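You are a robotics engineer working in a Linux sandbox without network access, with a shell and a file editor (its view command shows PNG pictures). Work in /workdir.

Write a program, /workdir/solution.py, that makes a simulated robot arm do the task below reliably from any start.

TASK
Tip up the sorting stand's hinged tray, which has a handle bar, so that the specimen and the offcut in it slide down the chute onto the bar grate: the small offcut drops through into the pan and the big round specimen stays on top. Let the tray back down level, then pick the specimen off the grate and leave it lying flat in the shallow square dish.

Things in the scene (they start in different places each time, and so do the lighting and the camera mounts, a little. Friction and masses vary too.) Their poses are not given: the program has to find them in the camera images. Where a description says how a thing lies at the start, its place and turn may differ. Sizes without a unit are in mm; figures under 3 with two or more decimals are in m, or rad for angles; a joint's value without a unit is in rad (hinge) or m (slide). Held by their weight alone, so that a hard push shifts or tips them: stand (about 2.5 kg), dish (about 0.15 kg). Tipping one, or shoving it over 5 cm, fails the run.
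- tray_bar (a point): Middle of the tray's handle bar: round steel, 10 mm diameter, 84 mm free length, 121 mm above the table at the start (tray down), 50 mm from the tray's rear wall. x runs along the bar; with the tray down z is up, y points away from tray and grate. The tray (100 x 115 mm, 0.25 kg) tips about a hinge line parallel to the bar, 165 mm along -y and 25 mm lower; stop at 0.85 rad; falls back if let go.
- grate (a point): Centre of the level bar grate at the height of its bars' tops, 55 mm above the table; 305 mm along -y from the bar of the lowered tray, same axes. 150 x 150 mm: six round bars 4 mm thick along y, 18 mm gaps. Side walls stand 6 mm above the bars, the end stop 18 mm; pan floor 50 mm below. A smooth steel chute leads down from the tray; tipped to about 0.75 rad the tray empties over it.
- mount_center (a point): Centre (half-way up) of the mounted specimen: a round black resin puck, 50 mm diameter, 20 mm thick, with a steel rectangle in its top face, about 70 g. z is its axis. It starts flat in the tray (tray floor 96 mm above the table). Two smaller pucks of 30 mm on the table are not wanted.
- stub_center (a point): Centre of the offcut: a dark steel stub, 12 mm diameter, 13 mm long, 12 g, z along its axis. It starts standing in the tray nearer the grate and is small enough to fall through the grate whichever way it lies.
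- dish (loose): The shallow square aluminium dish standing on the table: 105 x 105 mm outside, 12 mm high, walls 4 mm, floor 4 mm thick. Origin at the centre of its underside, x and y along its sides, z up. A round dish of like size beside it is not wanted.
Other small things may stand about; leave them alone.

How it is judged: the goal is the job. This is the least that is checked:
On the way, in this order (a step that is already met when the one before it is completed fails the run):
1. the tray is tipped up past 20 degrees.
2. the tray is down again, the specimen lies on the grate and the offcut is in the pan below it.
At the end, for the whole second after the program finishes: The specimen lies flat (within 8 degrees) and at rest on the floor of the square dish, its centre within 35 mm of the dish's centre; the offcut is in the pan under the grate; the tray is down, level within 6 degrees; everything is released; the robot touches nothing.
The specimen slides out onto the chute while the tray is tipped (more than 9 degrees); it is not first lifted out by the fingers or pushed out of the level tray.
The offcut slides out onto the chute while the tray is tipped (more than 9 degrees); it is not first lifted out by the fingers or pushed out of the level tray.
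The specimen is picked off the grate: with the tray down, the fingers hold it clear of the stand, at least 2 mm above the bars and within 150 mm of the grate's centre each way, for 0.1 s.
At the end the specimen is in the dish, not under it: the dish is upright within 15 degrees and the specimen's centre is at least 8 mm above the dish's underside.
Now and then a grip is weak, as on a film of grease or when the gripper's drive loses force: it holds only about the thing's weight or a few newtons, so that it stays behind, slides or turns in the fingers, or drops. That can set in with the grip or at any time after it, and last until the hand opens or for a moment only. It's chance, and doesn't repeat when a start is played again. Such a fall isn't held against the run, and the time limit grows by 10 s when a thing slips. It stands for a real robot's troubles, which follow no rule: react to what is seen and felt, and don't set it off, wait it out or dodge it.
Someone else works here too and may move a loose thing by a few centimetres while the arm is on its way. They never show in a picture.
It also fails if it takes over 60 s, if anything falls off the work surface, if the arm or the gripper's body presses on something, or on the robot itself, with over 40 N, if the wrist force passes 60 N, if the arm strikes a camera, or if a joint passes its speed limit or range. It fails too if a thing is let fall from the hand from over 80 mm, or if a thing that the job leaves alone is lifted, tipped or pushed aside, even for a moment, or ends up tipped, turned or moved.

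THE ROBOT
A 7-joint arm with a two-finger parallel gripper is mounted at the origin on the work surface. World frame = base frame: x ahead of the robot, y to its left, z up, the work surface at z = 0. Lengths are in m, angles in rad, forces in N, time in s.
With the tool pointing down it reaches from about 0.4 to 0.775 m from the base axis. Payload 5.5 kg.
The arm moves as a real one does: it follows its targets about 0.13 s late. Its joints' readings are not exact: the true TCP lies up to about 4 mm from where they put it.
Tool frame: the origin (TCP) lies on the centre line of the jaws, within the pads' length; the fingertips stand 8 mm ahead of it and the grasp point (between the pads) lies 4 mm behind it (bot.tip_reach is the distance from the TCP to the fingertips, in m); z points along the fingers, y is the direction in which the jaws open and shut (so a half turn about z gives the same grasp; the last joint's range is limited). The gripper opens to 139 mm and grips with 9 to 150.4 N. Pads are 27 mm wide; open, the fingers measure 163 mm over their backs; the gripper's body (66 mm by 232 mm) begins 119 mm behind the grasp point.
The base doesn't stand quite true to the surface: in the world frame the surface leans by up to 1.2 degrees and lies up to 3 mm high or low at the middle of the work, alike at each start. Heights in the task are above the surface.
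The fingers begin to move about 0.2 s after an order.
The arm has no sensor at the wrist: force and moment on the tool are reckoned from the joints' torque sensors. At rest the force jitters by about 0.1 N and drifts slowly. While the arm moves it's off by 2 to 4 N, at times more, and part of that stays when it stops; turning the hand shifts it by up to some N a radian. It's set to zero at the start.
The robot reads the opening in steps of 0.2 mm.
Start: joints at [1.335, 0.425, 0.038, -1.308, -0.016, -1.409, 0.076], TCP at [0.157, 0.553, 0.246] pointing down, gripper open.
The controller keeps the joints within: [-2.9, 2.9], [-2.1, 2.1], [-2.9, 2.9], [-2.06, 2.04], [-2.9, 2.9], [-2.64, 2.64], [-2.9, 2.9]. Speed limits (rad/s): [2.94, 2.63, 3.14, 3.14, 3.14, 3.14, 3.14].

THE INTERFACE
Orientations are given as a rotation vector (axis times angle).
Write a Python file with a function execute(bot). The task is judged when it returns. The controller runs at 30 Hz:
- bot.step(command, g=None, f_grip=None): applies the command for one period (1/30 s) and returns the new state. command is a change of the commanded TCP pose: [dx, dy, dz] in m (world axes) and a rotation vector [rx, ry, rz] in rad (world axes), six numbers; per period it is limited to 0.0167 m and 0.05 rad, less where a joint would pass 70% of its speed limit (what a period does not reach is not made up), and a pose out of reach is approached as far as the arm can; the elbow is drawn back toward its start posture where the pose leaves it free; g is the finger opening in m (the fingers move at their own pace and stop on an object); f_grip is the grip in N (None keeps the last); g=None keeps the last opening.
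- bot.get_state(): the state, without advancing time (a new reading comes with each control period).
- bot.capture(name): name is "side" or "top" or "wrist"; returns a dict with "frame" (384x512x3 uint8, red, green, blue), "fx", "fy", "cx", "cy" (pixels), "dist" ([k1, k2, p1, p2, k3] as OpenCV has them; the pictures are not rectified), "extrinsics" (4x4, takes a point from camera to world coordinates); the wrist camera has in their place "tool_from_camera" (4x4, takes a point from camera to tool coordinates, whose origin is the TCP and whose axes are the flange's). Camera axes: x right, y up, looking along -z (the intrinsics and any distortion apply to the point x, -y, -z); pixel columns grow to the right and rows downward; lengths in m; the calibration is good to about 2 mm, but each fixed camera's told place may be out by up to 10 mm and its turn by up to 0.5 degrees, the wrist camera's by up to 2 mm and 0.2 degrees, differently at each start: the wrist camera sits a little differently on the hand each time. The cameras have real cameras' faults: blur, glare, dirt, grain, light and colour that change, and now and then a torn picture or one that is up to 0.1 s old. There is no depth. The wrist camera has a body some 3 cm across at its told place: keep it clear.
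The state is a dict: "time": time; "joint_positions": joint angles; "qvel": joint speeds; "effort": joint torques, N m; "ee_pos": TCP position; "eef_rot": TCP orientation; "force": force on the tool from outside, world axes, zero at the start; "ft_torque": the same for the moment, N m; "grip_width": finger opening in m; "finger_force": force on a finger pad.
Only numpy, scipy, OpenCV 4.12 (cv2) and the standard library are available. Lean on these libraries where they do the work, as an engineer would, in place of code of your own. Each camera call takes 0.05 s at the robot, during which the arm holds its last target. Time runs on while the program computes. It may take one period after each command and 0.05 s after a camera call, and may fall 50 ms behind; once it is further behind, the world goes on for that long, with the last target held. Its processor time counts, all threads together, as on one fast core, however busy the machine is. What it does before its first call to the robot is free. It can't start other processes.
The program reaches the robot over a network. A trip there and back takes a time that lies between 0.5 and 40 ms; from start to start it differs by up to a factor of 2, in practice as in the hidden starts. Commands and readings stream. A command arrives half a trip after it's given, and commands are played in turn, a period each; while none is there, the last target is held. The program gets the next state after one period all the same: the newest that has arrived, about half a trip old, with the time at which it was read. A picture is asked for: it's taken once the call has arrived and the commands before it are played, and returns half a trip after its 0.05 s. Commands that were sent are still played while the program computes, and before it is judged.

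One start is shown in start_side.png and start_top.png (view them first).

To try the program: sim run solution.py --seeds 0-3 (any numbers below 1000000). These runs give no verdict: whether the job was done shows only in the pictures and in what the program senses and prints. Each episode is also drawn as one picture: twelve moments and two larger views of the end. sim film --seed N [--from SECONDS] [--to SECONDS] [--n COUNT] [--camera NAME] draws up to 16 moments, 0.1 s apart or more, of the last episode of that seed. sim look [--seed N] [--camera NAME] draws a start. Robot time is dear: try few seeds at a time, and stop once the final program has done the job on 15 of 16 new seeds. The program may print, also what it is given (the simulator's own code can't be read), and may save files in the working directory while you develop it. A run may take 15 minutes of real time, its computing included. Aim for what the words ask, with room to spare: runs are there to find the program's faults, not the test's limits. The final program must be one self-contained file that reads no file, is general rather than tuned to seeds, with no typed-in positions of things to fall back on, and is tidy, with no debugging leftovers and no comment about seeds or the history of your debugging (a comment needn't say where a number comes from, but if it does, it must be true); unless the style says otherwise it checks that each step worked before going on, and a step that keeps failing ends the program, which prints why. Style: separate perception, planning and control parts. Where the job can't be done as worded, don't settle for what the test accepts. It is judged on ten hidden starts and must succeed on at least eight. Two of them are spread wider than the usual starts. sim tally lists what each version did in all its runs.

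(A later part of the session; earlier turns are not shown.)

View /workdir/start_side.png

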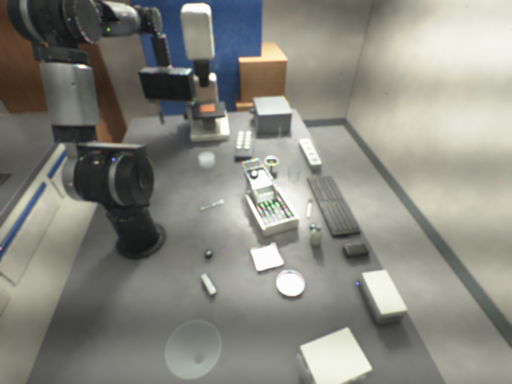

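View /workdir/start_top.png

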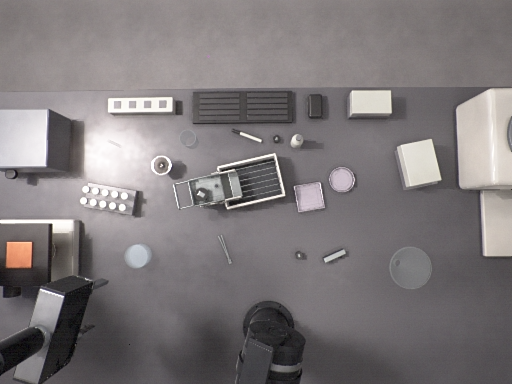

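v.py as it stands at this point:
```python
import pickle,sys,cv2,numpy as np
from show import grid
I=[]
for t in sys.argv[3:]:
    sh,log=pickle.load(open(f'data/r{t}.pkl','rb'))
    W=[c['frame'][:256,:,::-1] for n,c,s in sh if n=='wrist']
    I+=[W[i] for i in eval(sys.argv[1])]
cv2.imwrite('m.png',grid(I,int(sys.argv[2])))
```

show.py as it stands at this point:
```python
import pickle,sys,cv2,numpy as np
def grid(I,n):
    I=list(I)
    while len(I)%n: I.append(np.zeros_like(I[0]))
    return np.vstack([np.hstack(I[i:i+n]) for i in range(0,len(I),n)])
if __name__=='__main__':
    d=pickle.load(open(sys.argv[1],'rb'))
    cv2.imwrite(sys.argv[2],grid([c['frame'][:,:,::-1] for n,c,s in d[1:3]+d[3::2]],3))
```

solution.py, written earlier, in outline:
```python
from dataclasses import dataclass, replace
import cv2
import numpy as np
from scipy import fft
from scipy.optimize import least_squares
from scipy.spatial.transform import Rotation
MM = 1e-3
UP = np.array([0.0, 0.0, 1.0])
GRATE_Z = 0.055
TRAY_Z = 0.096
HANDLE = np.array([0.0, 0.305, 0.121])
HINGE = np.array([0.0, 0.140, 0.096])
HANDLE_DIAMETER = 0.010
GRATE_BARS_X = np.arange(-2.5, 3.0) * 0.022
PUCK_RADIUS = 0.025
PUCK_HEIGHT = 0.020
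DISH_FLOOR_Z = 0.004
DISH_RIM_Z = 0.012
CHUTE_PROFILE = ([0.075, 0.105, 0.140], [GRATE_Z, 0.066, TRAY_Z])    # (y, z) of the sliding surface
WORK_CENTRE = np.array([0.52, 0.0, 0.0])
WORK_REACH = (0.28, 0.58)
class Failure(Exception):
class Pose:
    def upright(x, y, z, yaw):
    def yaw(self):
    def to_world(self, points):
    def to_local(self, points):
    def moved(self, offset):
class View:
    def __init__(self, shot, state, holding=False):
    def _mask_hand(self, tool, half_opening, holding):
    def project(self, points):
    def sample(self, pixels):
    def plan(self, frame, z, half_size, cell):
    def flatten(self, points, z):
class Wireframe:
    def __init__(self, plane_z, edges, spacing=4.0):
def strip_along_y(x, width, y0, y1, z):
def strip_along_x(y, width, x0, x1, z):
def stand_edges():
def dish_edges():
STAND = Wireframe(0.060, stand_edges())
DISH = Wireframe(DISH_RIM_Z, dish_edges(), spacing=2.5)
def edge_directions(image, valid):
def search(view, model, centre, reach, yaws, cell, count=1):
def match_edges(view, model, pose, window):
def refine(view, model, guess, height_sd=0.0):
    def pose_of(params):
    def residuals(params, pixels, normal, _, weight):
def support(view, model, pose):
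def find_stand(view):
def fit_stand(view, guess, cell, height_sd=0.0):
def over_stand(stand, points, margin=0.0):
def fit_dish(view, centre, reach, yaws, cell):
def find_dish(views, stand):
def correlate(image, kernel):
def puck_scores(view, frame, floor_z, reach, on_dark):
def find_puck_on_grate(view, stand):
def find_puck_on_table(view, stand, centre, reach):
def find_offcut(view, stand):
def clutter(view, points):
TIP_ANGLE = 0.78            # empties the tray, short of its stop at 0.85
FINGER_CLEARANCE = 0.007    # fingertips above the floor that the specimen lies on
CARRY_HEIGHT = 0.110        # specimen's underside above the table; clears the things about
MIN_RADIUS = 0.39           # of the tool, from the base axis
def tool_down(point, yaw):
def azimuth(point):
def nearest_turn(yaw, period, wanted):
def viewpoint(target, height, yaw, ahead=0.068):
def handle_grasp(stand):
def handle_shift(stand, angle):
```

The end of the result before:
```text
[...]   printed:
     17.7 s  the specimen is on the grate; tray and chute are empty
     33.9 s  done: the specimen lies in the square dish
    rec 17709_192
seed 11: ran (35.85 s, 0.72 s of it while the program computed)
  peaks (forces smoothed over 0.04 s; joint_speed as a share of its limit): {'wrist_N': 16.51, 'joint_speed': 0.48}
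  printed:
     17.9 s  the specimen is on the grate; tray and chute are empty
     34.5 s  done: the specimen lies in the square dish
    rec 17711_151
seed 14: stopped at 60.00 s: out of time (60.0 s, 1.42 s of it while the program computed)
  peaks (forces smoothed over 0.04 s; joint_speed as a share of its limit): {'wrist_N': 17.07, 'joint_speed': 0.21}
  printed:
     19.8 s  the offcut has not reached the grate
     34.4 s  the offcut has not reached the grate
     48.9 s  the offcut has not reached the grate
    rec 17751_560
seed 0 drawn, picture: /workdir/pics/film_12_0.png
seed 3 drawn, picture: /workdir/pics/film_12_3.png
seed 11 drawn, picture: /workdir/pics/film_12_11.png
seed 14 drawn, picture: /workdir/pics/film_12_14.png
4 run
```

```bash
cd /workdir; python3 v.py "range(6)" 3 17751_560; cp m.png m1.png; python3 v.py "[1,-5,-4,-3,-2,-1]" 3 17710_913 17709_192 17711_151
```

View /workdir/m1.png

View /workdir/m.png

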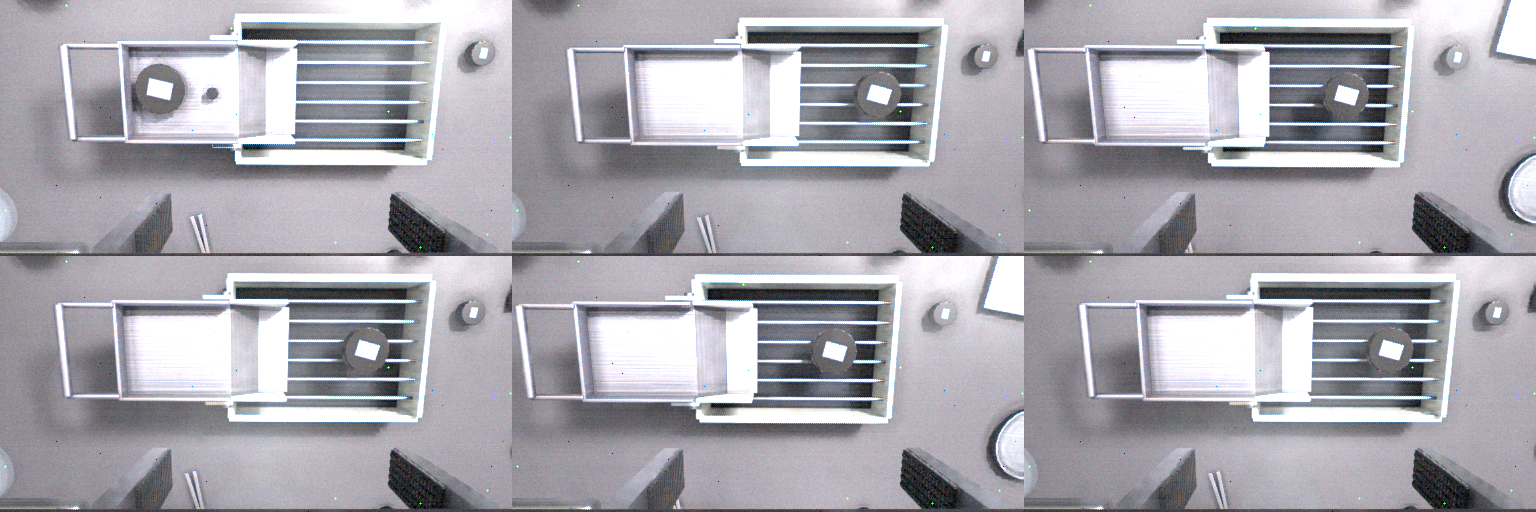

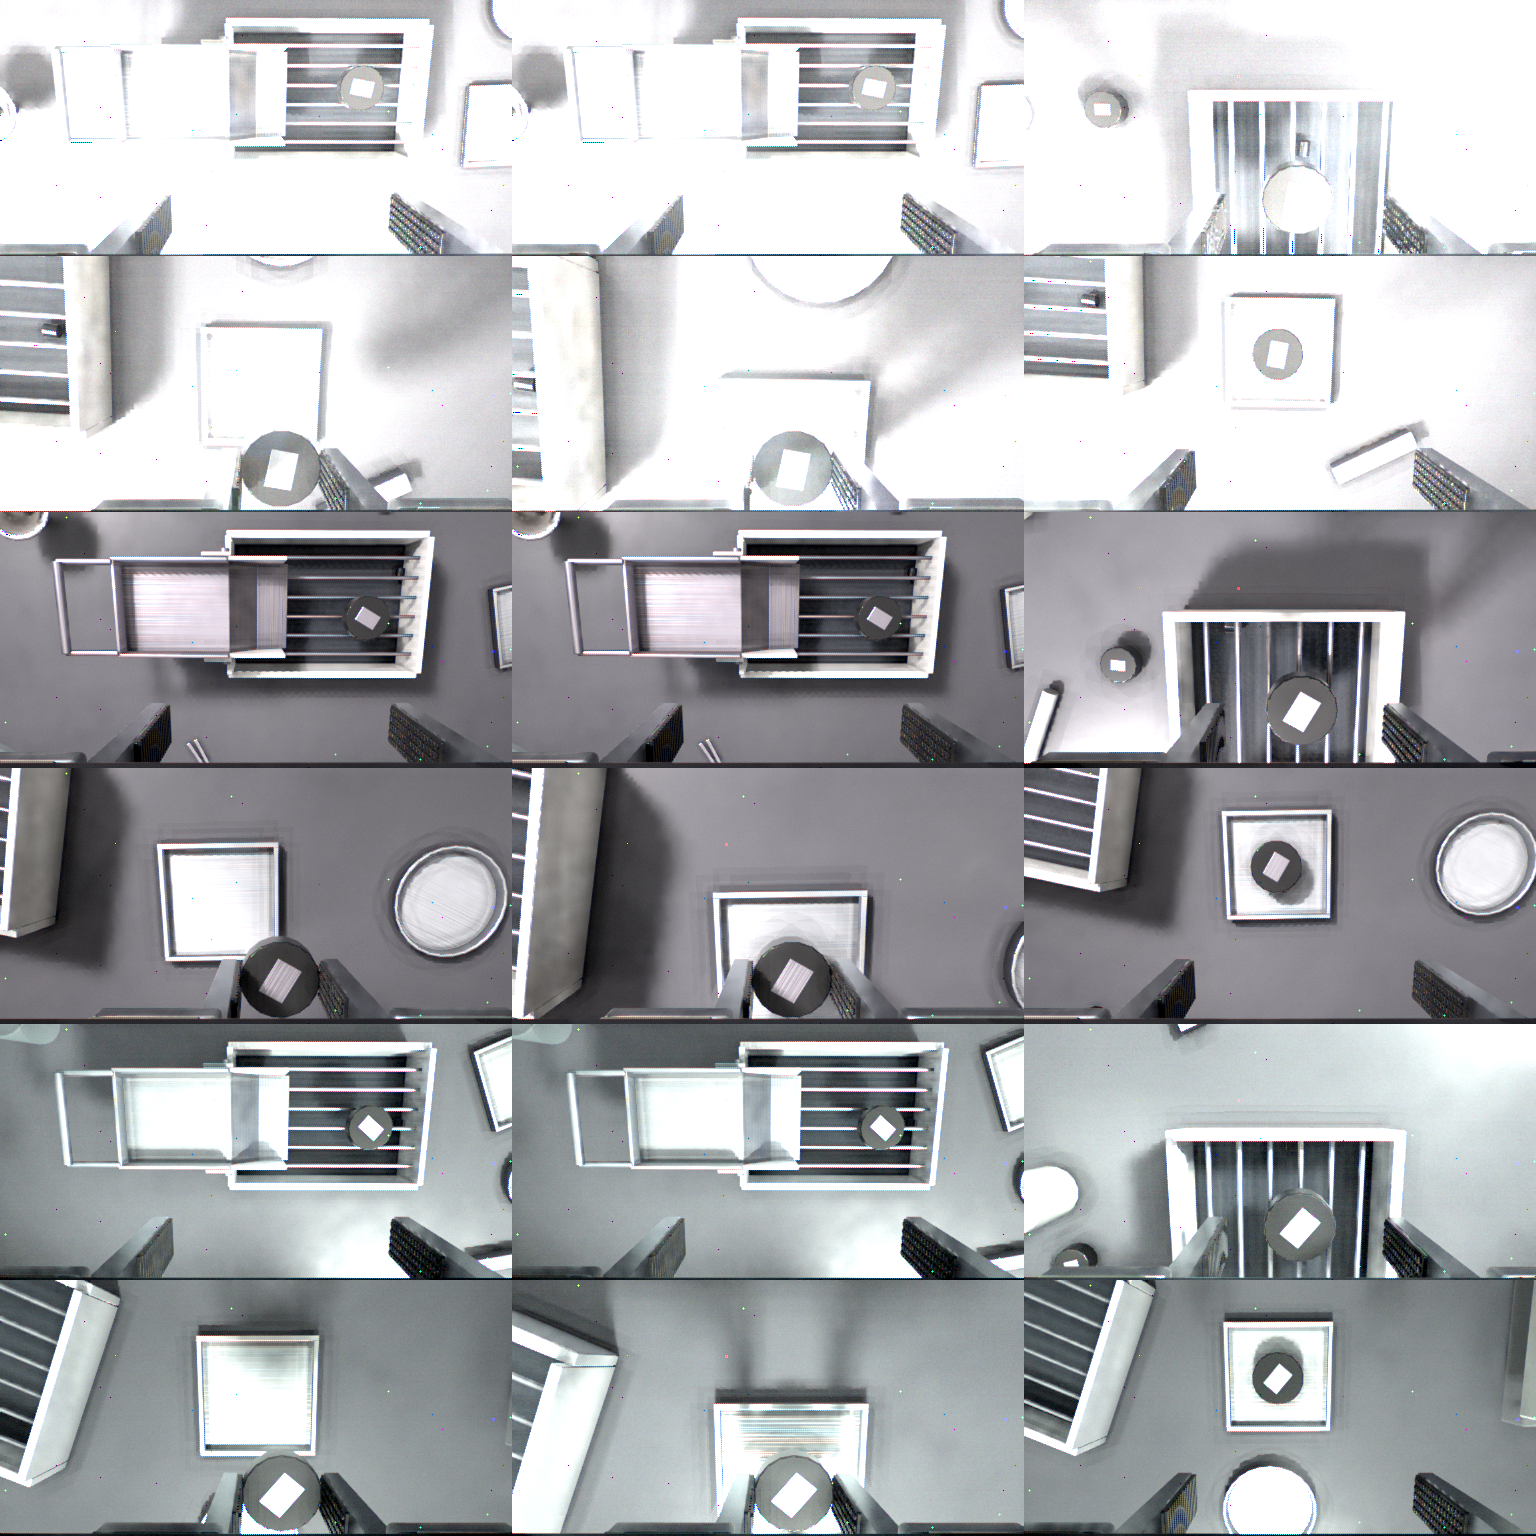

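```bash
cd /workdir; cat > t5.py <<'E'
from solution import *
import pickle,glob,time
from show import grid
np.set_printoptions(precision=3,suppress=True,linewidth=170)
def off(view,stand):
    x, y = np.mgrid[-0.058:0.058:MM, 0.065:0.235:MM]
    z = np.interp(y, *CHUTE_PROFILE) + 0.009
    image, valid = view.sample(view.project(stand.to_world(np.stack([x, y, z], -1))))
    raw=image
    image = cv2.GaussianBlur(image, (0, 0), 2.0)
    out=[]
    for lim,k in ((.043,1),(.043,0),(1,0)):
        floor = np.where(np.abs(x) < lim, image, np.inf)
        around = [np.roll(floor, (round(13 * np.cos(a)), round(13 * np.sin(a))), (0, 1)) for a in np.linspace(0, 2 * np.pi, 12, endpoint=False)]
        surround = np.minimum(np.sort(around, 0)[k], 255)
        c = (surround - image) / (surround + 10) * (valid & (np.abs(x) < 0.038) & (y > 0.08) & (y < 0.22))
        b=c.argmax();out.append([x.flat[b],y.flat[b],c.max()])
    return np.array(out).ravel(),raw.astype(np.uint8)
ims=[]
for f in sorted(glob.glob('data/r*.pkl')):
    sh,log=pickle.load(open(f,'rb')); V=[View(c,s) for n,c,s in sh]
    q=find_stand(V[0])
    for i,(v,(n,c,s)) in enumerate(zip(V,sh)):
        if n=='wrist' and s['ee_pos'][2]>.28 and abs(s['ee_pos'][1]-q.to_world(STAND.middle)[1])<.1:
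            q=fit_stand(v,q,.002,.005);r,im=off(v,q);print(f,i,r);ims.append(im)
cv2.imwrite('m.png',cv2.resize(grid(ims,6),None,fx=1.5,fy=1.5))
E
python3 t5.py
cat > tr.py <<'E'
import pickle,numpy as np,sys
np.set_printoptions(precision=4,suppress=True,linewidth=170)
sh,log=pickle.load(open(f'data/r{sys.argv[1]}.pkl','rb'))
cum=np.cumsum([l[0][:3] for l in log],0)+sh[0][2]['ee_pos']
for l,c in list(zip(log,cum))[::int(sys.argv[4])]:
  s=l[3]
  if float(sys.argv[2])<s['time']<float(sys.argv[3]):print(round(s['time'],2),s['ee_pos'],((s['ee_pos']-c)*1000).round(1),s['force'].round(1),round(s['grip_width'],4),round(s['finger_force'],1))
E
python3 tr.py 17709_192 4 35 6
```

View /workdir/m.png

```text
data/r16948_913.pkl 2 [0.001 0.166 0.149 0.001 0.166 0.149 0.001 0.166 0.149]
data/r16948_913.pkl 8 [-0.033  0.135  0.06  -0.036  0.135  0.047 -0.035  0.135  0.034]
data/r16949_192.pkl 2 [0.01  0.155 0.552 0.01  0.155 0.548 0.01  0.155 0.548]
data/r16949_192.pkl 8 [0.037 0.134 0.196 0.037 0.134 0.148 0.034 0.133 0.127]
data/r16949_342.pkl 2 [0.007 0.156 0.462 0.007 0.155 0.446 0.007 0.155 0.446]
data/r16949_342.pkl 8 [-0.036  0.132  0.098 -0.037  0.124  0.061  0.028  0.124  0.033]
data/r16949_345.pkl 2 [-0.005  0.158  0.476 -0.005  0.157  0.441 -0.005  0.157  0.441]
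data/r16949_345.pkl 8 [ 0.037  0.096  0.074 -0.037  0.115  0.061 -0.035  0.116  0.054]
data/r17709_192.pkl 2 [0.011 0.155 0.539 0.011 0.155 0.535 0.011 0.155 0.535]
data/r17709_192.pkl 3 [0.037 0.133 0.216 0.037 0.134 0.155 0.035 0.133 0.128]
data/r17710_913.pkl 2 [0.001 0.165 0.153 0.001 0.165 0.152 0.001 0.165 0.152]
data/r17710_913.pkl 3 [0.024 0.117 0.082 0.024 0.116 0.08  0.024 0.116 0.08 ]
data/r17711_151.pkl 2 [-0.007  0.163  0.524 -0.005  0.162  0.493 -0.005  0.162  0.493]
data/r17711_151.pkl 3 [-0.037  0.118  0.244 -0.037  0.12   0.187 -0.034  0.121  0.049]
data/r17751_560.pkl 2 [-0.002  0.167  0.492 -0.002  0.168  0.476 -0.002  0.168  0.476]
data/r17751_560.pkl 3 [ 0.037  0.114  0.326  0.037  0.119  0.246 -0.035  0.115  0.067]
data/r17751_560.pkl 4 [ 0.037  0.113  0.384  0.037  0.116  0.304 -0.035  0.114  0.093]
data/r17751_560.pkl 5 [ 0.037  0.114  0.315  0.037  0.119  0.237 -0.034  0.116  0.054]
data/r17751_560.pkl 6 [ 0.037  0.113  0.381  0.037  0.116  0.309 -0.035  0.114  0.087]
data/r17751_560.pkl 7 [ 0.037  0.114  0.318  0.037  0.119  0.224 -0.034  0.115  0.056]
data/r17751_560.pkl 8 [ 0.037  0.113  0.394  0.037  0.116  0.318 -0.035  0.114  0.075]
4.28 [0.4613 0.1167 0.2854] [ 0.1 -0.2  0.6] [-0.8 -1.7 -1.4] 0.1387 0.0
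4.48 [0.4632 0.1217 0.2833] [ -3.2 -14.5  10.2] [-1.  -4.   1.1] 0.1305 0.0
4.68 [0.4712 0.1502 0.266 ] [ -6.9 -29.1  19. ] [-0.9 -4.5 -1. ] 0.0756 0.0
4.88 [0.4833 0.1989 0.2354] [ -9.7 -35.7  21.8] [-0.8 -3.6 -0.6] 0.0456 0.0
5.08 [0.4978 0.2547 0.2011] [ -9.6 -32.7  19.5] [ 0.1 -2.3 -0.7] 0.045 0.0
5.28 [0.5098 0.3027 0.1706] [ -7.3 -20.9  10.9] [ 1.1 -1.5 -1.5] 0.045 0.0
5.48 [0.517  0.3295 0.1536] [-2.8 -4.2  0.1] [ 0.3 -1.8 -1.7] 0.045 0.0
5.68 [0.5193 0.3339 0.1535] [-0.5  0.2 -0. ] [ 0.3 -2.7 -1.7] 0.045 0.0
5.88 [0.5206 0.3343 0.1549] [0.8 0.6 1.4] [ 0.8 -2.4 -1.9] 0.045 0.0
6.08 [0.5203 0.3341 0.1541] [0.4 0.4 0.6] [ 0.6 -1.2 -1.7] 0.045 0.0
6.28 [0.5201 0.334  0.1539] [0.3 0.3 0.3] [ 0.8 -1.2 -1. ] 0.045 0.0
6.48 [0.52   0.334  0.1538] [0.2 0.3 0.3] [ 0.7 -1.1 -0.8] 0.045 0.0
6.68 [0.52   0.334  0.1538] [0.2 0.3 0.3] [ 0.7 -0.9 -0.5] 0.045 0.0
6.88 [0.5202 0.3341 0.1532] [0.3 0.4 3.6] [ 0.5 -0.9 -0.4] 0.045 0.0
7.08 [0.5203 0.3342 0.1492] [0.5 0.5 5.3] [-0.3 -2.8  0.5] 0.045 0.0
7.28 [0.52   0.334  0.1422] [0.2 0.3 4.2] [ 0.  -2.7 -0.5] 0.045 0.0
7.48 [0.52   0.334  0.1361] [0.1 0.3 3.9] [-0.8 -2.4 -1.6] 0.045 0.0
7.68 [0.52   0.334  0.1304] [0.2 0.3 4. ] [ 0.5 -1.2  0.3] 0.045 0.0
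7.88 [0.52   0.334  0.1245] [0.2 0.3 3. ] [ 0.5 -1.7 -0.8] 0.045 0.0
8.08 [0.5198 0.3339 0.1216] [0.  0.2 0. ] [ 0.  -1.9 -0.2] 0.045 0.0
8.28 [0.5199 0.3339 0.1212] [ 0.   0.2 -0.3] [ 0.1 -1.9 -0.6] 0.0291 0.0
8.48 [0.52   0.3333 0.1211] [ 0.2 -0.3 -0.5] [ 0.6 -4.3 -1.7] 0.0095 18.0
8.68 [0.5201 0.3333 0.1216] [ 0.3 -0.2 -1.4] [-0.8 -6.6 -4.3] 0.0095 18.0
8.88 [0.5198 0.3331 0.1239] [-0.1  0.4 -3.2] [ 1.2 -5.  -5.2] 0.0095 18.0
9.08 [0.5197 0.3322 0.1293] [-0.2  0.8 -4.4] [ 0.1 -5.8 -6.1] 0.0095 18.0
9.28 [0.5198 0.3306 0.1369] [-0.3  1.5 -5.7] [-0.9 -6.3 -5.9] 0.0095 18.0
9.48 [0.52   0.3283 0.1465] [-0.2  2.5 -6.6] [-0.9 -6.5 -5.7] 0.0095 18.0
9.68 [0.5202 0.3246 0.1575] [-0.2  3.5 -7.1] [-1.3 -4.8 -6.3] 0.0095 18.0
9.88 [0.5205 0.3197 0.1693] [-0.2  4.5 -7.2] [-1.6 -4.  -5.3] 0.0095 18.0
10.08 [0.5209 0.3136 0.1812] [-0.2  5.4 -6.9] [-2.5 -1.5 -5.7] 0.0095 18.0
10.28 [0.5213 0.3065 0.1927] [-0.1  6.  -6.3] [-2.9 -0.4 -3.1] 0.0095 18.0
10.48 [0.5219 0.2987 0.2032] [ 0.1  6.2 -5.3] [-3.6  3.2 -0.5] 0.0095 18.0
10.68 [0.5225 0.2909 0.2123] [ 0.3  6.  -4.2] [-2.4  3.6 -0.6] 0.0095 18.0
10.88 [0.5228 0.2837 0.2196] [ 0.3  5.5 -3. ] [-3.   4.3  1.8] 0.0095 18.0
11.08 [0.523  0.2774 0.2251] [ 0.3  4.5 -1.8] [-2.2  3.2  0.8] 0.0095 18.0
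11.28 [0.5231 0.2727 0.2288] [ 0.2  3.1 -0.7] [-4.   2.8  0.1] 0.0095 18.0
11.48 [0.5233 0.2699 0.2308] [0.3 1.5 0.5] [-4.9  3.9  0.4] 0.0095 18.0
11.68 [0.5234 0.2693 0.2313] [0.4 0.8 0.9] [-4.2  2.7 -0.4] 0.0095 18.0
11.88 [0.5234 0.2694 0.2312] [0.4 0.9 0.9] [-5.1  2.5 -0.3] 0.0095 18.0
12.08 [0.5234 0.2695 0.2311] [0.4 1.  0.8] [-4.6  2.9  0.4] 0.0095 18.0
12.28 [0.5234 0.2695 0.2311] [ 0.5 -0.3  1.7] [-3.7  2.8  0.4] 0.0095 18.0
12.48 [0.5233 0.2711 0.2299] [ 0.8 -5.   5.6] [-4.4  1.6  1.5] 0.0095 18.0
12.68 [0.5232 0.2798 0.2224] [ 1.1 -6.7  7.6] [-2.5  1.2  4.5] 0.0095 18.0
12.88 [0.5229 0.2913 0.2106] [ 1.4 -7.4  9.5] [0.9 2.7 2.5] 0.0095 18.0
13.08 [0.5218 0.3033 0.1953] [ 0.8 -7.3 10.8] [1.3 0.9 0.6] 0.0095 18.0
13.28 [0.5209 0.314  0.1778] [ 0.5 -6.1 11. ] [ 2.2 -1.5 -0.8] 0.0095 18.0
13.48 [0.5205 0.3224 0.1607] [ 0.3 -4.1  9.8] [ 2.7 -2.  -0.8] 0.0095 18.0
13.68 [0.52   0.3279 0.1461] [-0.  -2.2  7. ] [ 2. -4. -1.] 0.0095 18.0
13.88 [0.5197 0.3307 0.1365] [-0.2 -0.7  3.1] [ 1.3 -4.4 -1.8] 0.0095 18.0
14.08 [0.5198 0.3315 0.1334] [-0.2 -0.1  0.4] [-1.1 -3.9 -1.7] 0.0095 18.0
14.28 [0.52   0.3316 0.1332] [ 0.1 -0.2  2.1] [-1.8 -5.1 -2. ] 0.0095 18.0
14.48 [0.5202 0.3323 0.1305] [ 0.3 -0.1  2.3] [-1.4 -4.7 -2. ] 0.0095 18.0
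14.68 [0.5202 0.3329 0.1274] [0.3 0.  2.1] [-1.8 -4.  -2.4] 0.0095 18.0
14.88 [0.5202 0.3334 0.1245] [0.3 0.  2.1] [-0.8 -4.4 -1.5] 0.0095 18.0
15.08 [0.5203 0.3337 0.1225] [ 0.5  0.5 -1.2] [-3.8 -6.5 15.2] 0.0095 18.0
15.28 [0.5202 0.3338 0.1225] [ 0.3  0.6 -1.2] [-0.9 -2.7 -1.6] 0.0116 0.0
15.48 [0.5196 0.3337 0.1225] [-0.3  0.6 -1.2] [-0.2 -3.  -1.7] 0.0437 0.0
15.68 [0.5197 0.3338 0.1234] [-0.1  0.7 -0.7] [ 0.6 -2.2 -1.1] 0.045 0.0
15.88 [0.5191 0.3333 0.129 ] [ -0.8   0.2 -14.9] [-0.4 -2.4 -3.7] 0.045 0.0
16.08 [0.52   0.334  0.1552] [  0.2   0.9 -14.3] [ 0.2 -2.  -4. ] 0.045 0.0
16.28 [0.5209 0.3341 0.1741] [ 1.5  2.6 -0.5] [ 0.1 -1.6  0. ] 0.045 0.0
16.48 [0.517  0.326  0.1765] [  4.3  18.9 -11.7] [ 0.7  1.2 -4.4] 0.061 0.0
16.68 [0.5082 0.2915 0.1967] [  8.4  31.1 -17.7] [ 0.7  0.8 -2.8] 0.1178 0.0
16.88 [0.4948 0.24   0.2272] [ 10.4  35.7 -18.5] [ 0.4 -0.9 -2.1] 0.1383 0.0
17.08 [0.4801 0.1848 0.2588] [  9.3  29.9 -14.5] [ 0.8 -2.1 -0.5] 0.1387 0.0
17.28 [0.4683 0.1416 0.2832] [ 5.4 15.4 -6.2] [ 0.3 -3.1 -0.9] 0.1387 0.0
17.48 [0.463  0.1235 0.2923] [1.1 1.1 0.7] [ 0.1 -2.  -1.4] 0.1387 0.0
17.68 [0.462  0.1229 0.2918] [0.1 0.5 0.3] [ 1.1 -0.9 -1.8] 0.1387 0.0
18.02 [0.4615 0.1227 0.2912] [-1.5  2.4  3.3] [ 0.7 -1.  -0.9] 0.1387 0.0
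18.22 [0.4644 0.1186 0.2842] [-3.2  6.   9.9] [ 0.3 -2.1  0.7] 0.1034 0.0
18.42 [0.4699 0.1089 0.2673] [-4.9  9.1 15.2] [-0.6 -2.4 -1.3] 0.1001 0.0
18.62 [0.4779 0.0949 0.2427] [-6.2 11.2 19. ] [ 0.9 -0.6 -1. ] 0.0999 0.0
18.82 [0.4875 0.078  0.2131] [-6.8 12.2 20.5] [-0.1 -1.2 -0.3] 0.0999 0.0
19.02 [0.4976 0.0601 0.1816] [-6.7 11.8 19.7] [-1.2 -1.8 -0.4] 0.0999 0.0
19.22 [0.507  0.0432 0.1519] [-6.  10.1 16.5] [-2.4 -1.9  0.3] 0.0999 0.0
19.42 [0.5147 0.0292 0.1273] [-4.7  7.3 11.5] [-1.3 -2.2 -1.1] 0.0999 0.0
19.62 [0.5199 0.0196 0.1105] [-2.9  3.7  5.1] [-1.1 -2.9 -1.6] 0.0999 0.0
19.82 [0.5222 0.0153 0.104 ] [-1.   0.1 -0.1] [-1.  -1.2 -0.7] 0.0999 0.0
20.02 [0.523  0.0157 0.1039] [-0.2  0.5 -0.3] [-1.3 -0.6  0.2] 0.0999 0.0
20.22 [0.5234 0.0157 0.1045] [0.2 0.5 0.4] [-2.  -1.7 -0.6] 0.0999 0.0
20.42 [0.5234 0.0156 0.1044] [0.1 0.3 0.2] [-2.4 -1.4 -0.9] 0.0999 0.0
20.62 [0.5234 0.0155 0.1044] [0.2 0.3 0.3] [-2.2 -1.5 -1.1] 0.0999 0.0
20.82 [0.5234 0.0155 0.1044] [0.2 0.3 0.3] [-2.3 -1.4 -0.9] 0.0999 0.0
21.02 [0.5234 0.0155 0.1044] [0.2 0.3 0.3] [-2.3 -1.4 -1.2] 0.0999 0.0
21.27 [0.5238 0.015  0.1043] [-0.4  0.7  0.2] [-2.5 -2.  -0.6] 0.0999 0.0
21.48 [0.5245 0.0145 0.1043] [0.2 0.2 0.2] [-1.6 -2.3 -0.7] 0.0735 0.0
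21.68 [0.5245 0.0146 0.1045] [0.2 0.3 0.4] [-1.7 -2.5 -0.9] 0.072 0.0
21.88 [0.5244 0.0146 0.1044] [0.2 0.3 0.3] [-1.4 -2.3 -0.6] 0.072 0.0
22.07 [0.5244 0.0146 0.1044] [0.2 0.3 0.3] [-1.5 -2.4 -0.7] 0.072 0.0
22.27 [0.5244 0.0146 0.1044] [0.2 0.3 0.3] [-1.4 -2.4 -0.6] 0.072 0.0
22.48 [0.5244 0.0146 0.1044] [0.2 0.3 0.3] [-1.4 -2.2 -0.5] 0.072 0.0
22.68 [0.5248 0.0146 0.103 ] [0.6 0.4 4.3] [-1.9 -2.6 -0.4] 0.072 0.0
22.88 [0.5248 0.0146 0.0978] [0.5 0.4 4.5] [-0.6 -2.3 -0.4] 0.072 0.0
23.07 [0.5244 0.0146 0.0915] [0.1 0.3 3.7] [ 0.5 -2.  -0.4] 0.072 0.0
23.27 [0.5244 0.0146 0.0861] [0.2 0.3 3.7] [-0.1 -1.7 -0.6] 0.072 0.0
23.48 [0.5245 0.0146 0.0807] [0.2 0.3 3.7] [-0.7 -1.9 -1.1] 0.072 0.0
23.68 [0.5241 0.0145 0.0763] [-0.2  0.3  0.2] [-0.9 -1.7 -1. ] 0.072 0.0
23.88 [0.5242 0.0145 0.0757] [-0.1  0.3 -0.4] [-1.5 -1.8 -0. ] 0.0699 0.0
24.07 [0.5241 0.0145 0.0757] [-0.2  0.3 -0.4] [-1.1 -1.7 -1. ] 0.0492 30.0
24.27 [0.5242 0.0145 0.0772] [-0.   0.2 -9.8] [-1.4 -1.1 -3.1] 0.0492 30.0
24.48 [0.5238 0.0145 0.097 ] [ -0.5   0.2 -18.9] [-1.2 -3.3 -4. ] 0.0492 30.0
24.68 [0.5256 0.0147 0.1254] [ 1.3  0.4 -5.8] [-1.7 -1.5 -1.5] 0.0492 30.0
24.88 [0.5249 0.0138 0.1318] [1.3 5.4 0.6] [-1.5 -1.4 -3. ] 0.0492 30.0
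25.07 [0.5228 0.0039 0.1305] [ 1.3 12.5 -0.7] [ 0.  -1.2 -2.8] 0.0492 30.0
25.27 [ 0.52   -0.0169  0.1308] [ 1.6 18.6 -0.5] [-0.3 -0.7 -1.6] 0.0494 16.7
25.48 [ 0.5165 -0.0466  0.1311] [ 2.3 23.1 -0.4] [-0.  -1.1 -2.6] 0.049 30.0
25.68 [ 0.5123 -0.0828  0.1313] [ 2.6 25.6 -0.2] [-0.4 -2.5 -1.7] 0.049 30.0
25.88 [ 0.5079 -0.1224  0.1313] [ 3.  25.9 -0.5] [-0.9 -0.5 -1.1] 0.049 30.0
26.07 [ 0.5032 -0.162   0.1324] [ 2.9 23.9  0.6] [-0.9 -0.7 -2.4] 0.049 30.0
26.27 [ 0.4988 -0.198   0.1325] [ 2.2 19.9  0.6] [ 0.9 -0.8 -2. ] 0.049 30.0
26.48 [ 0.4951 -0.2274  0.1325] [ 1.4 14.3  0.4] [ 0.9 -0.8 -2.5] 0.049 30.0
26.68 [ 0.4925 -0.2478  0.1324] [0.4 7.4 0.3] [ 0.6 -0.9 -2.7] 0.049 30.0
26.88 [ 0.4916 -0.2568  0.1324] [-0.2  0.9  0.2] [ 0.5 -1.6 -1.3] 0.049 30.0
27.07 [ 0.4916 -0.258   0.1325] [-0.2 -0.3  0.4] [ 0.6 -1.  -1.7] 0.049 30.0
27.27 [ 0.492  -0.2574  0.1325] [0.2 0.4 0.3] [ 0.4 -1.8 -2.2] 0.049 30.0
27.48 [ 0.492  -0.2574  0.1324] [0.2 0.4 0.3] [ 0.2 -1.8 -2.5] 0.049 30.0
27.68 [ 0.4919 -0.2575  0.1324] [0.1 0.3 0.3] [ 0.1 -2.  -2.7] 0.049 30.0
27.88 [ 0.492  -0.2575  0.1324] [0.2 0.3 0.3] [ 0.2 -2.3 -2.8] 0.049 30.0
28.07 [ 0.4919 -0.2575  0.1324] [0.2 0.3 0.3] [ 0.2 -2.2 -2.7] 0.049 30.0
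28.33 [ 0.4923 -0.2568  0.1316] [-2.1 -5.8  9.4] [ 0.  -2.8 -0.8] 0.049 30.0
28.53 [ 0.4977 -0.2445  0.1127] [ -4.7 -14.3  21.6] [-0.4 -3.4 -0.8] 0.049 30.0
28.73 [ 0.5057 -0.221   0.0789] [ -4.6 -11.7  18.8] [ 0.5 -2.5 -2.7] 0.049 30.0
28.93 [ 0.5113 -0.2034  0.0534] [-1.6 -0.8  3.2] [ 0.4 -0.7 -2.6] 0.049 30.0
29.13 [ 0.5125 -0.2022  0.05  ] [-0.4  0.3 -0.1] [-0.6 -1.3 -1.1] 0.049 30.0
29.33 [ 0.5124 -0.2028  0.0506] [-0.5 -0.2  0.4] [-0.9 -1.6 -1.8] 0.049 30.0
29.53 [ 0.5133 -0.2026  0.0512] [ 0.4 -0.   1.1] [ 0.5 -1.3 -1.7] 0.049 30.0
29.73 [ 0.5133 -0.2023  0.0506] [0.4 0.2 0.4] [ 0.8 -1.1 -1.3] 0.049 30.0
29.93 [ 0.5134 -0.2023  0.0504] [0.5 0.2 0.3] [ 0.8 -0.9 -0.9] 0.049 30.0
30.13 [ 0.5135 -0.2024  0.0504] [0.6 0.2 0.3] [ 0.7 -1.1 -0.5] 0.049 30.0
30.39 [ 0.513  -0.2022  0.0501] [0.1 0.3 2.3] [ 1.2 -1.2 -1.2] 0.049 30.0
30.59 [ 0.5135 -0.2024  0.0471] [0.6 0.1 2.9] [-0.1 -1.4 -1.7] 0.049 30.0
30.79 [ 0.5131 -0.2022  0.0431] [0.2 0.3 2.5] [-0.1 -0.7 -0.8] 0.049 30.0
30.99 [ 0.5131 -0.2022  0.0396] [0.2 0.3 2.6] [-0.1 -1.1 -0.1] 0.049 30.0
31.19 [ 0.5131 -0.2022  0.036 ] [0.2 0.3 2.5] [ 0.8 -1.7 -0.5] 0.049 30.0
31.39 [ 0.5131 -0.2022  0.0324] [0.2 0.3 2.5] [ 0.2 -1.4 -1.3] 0.049 30.0
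31.59 [ 0.5131 -0.2022  0.0288] [0.2 0.3 2.5] [-0.1 -1.7 -0.4] 0.049 30.0
31.79 [ 0.5131 -0.2022  0.0259] [ 0.2  0.3 -1.6] [-1.4  1.3 28. ] 0.0492 30.0
31.99 [ 0.5126 -0.2021  0.0261] [-0.3  0.5 -1.4] [ 0.8 -1.6 -0.2] 0.0513 0.0
32.19 [ 0.5126 -0.2021  0.0267] [-0.3  0.4 -0.8] [ 0.7 -1.  -1.2] 0.057 0.0
32.39 [ 0.5124 -0.202   0.0288] [ -0.5   0.5 -10. ] [-0.4 -1.4 -3.1] 0.057 0.0
32.59 [ 0.5129 -0.2021  0.0479] [ -0.    0.4 -12.6] [ 0.8 -2.5 -2.2] 0.057 0.0
32.79 [ 0.5146 -0.2027  0.0644] [ 3.7  0.9 -1.8] [ 1.1 -1.9 -0.5] 0.057 0.0
32.99 [ 0.506  -0.204   0.0723] [  9.1   7.6 -20.6] [ 1.9 -0.  -4.2] 0.0819 0.0
33.19 [ 0.4891 -0.2154  0.1076] [ 13.3   8.3 -25.3] [ 1.1 -1.7 -3.3] 0.134 0.0
33.39 [ 0.4693 -0.2279  0.1483] [ 10.9   5.7 -17.7] [ 0.6 -2.2 -1.8] 0.1387 0.0
33.59 [ 0.4561 -0.236   0.1742] [ 3.1  0.6 -1.9] [-0.2 -1.7 -1.1] 0.1387 0.0
33.79 [ 0.4533 -0.2362  0.1766] [0.2 0.4 0.4] [ 0.8 -0.9 -2.9] 0.1387 0.0
```

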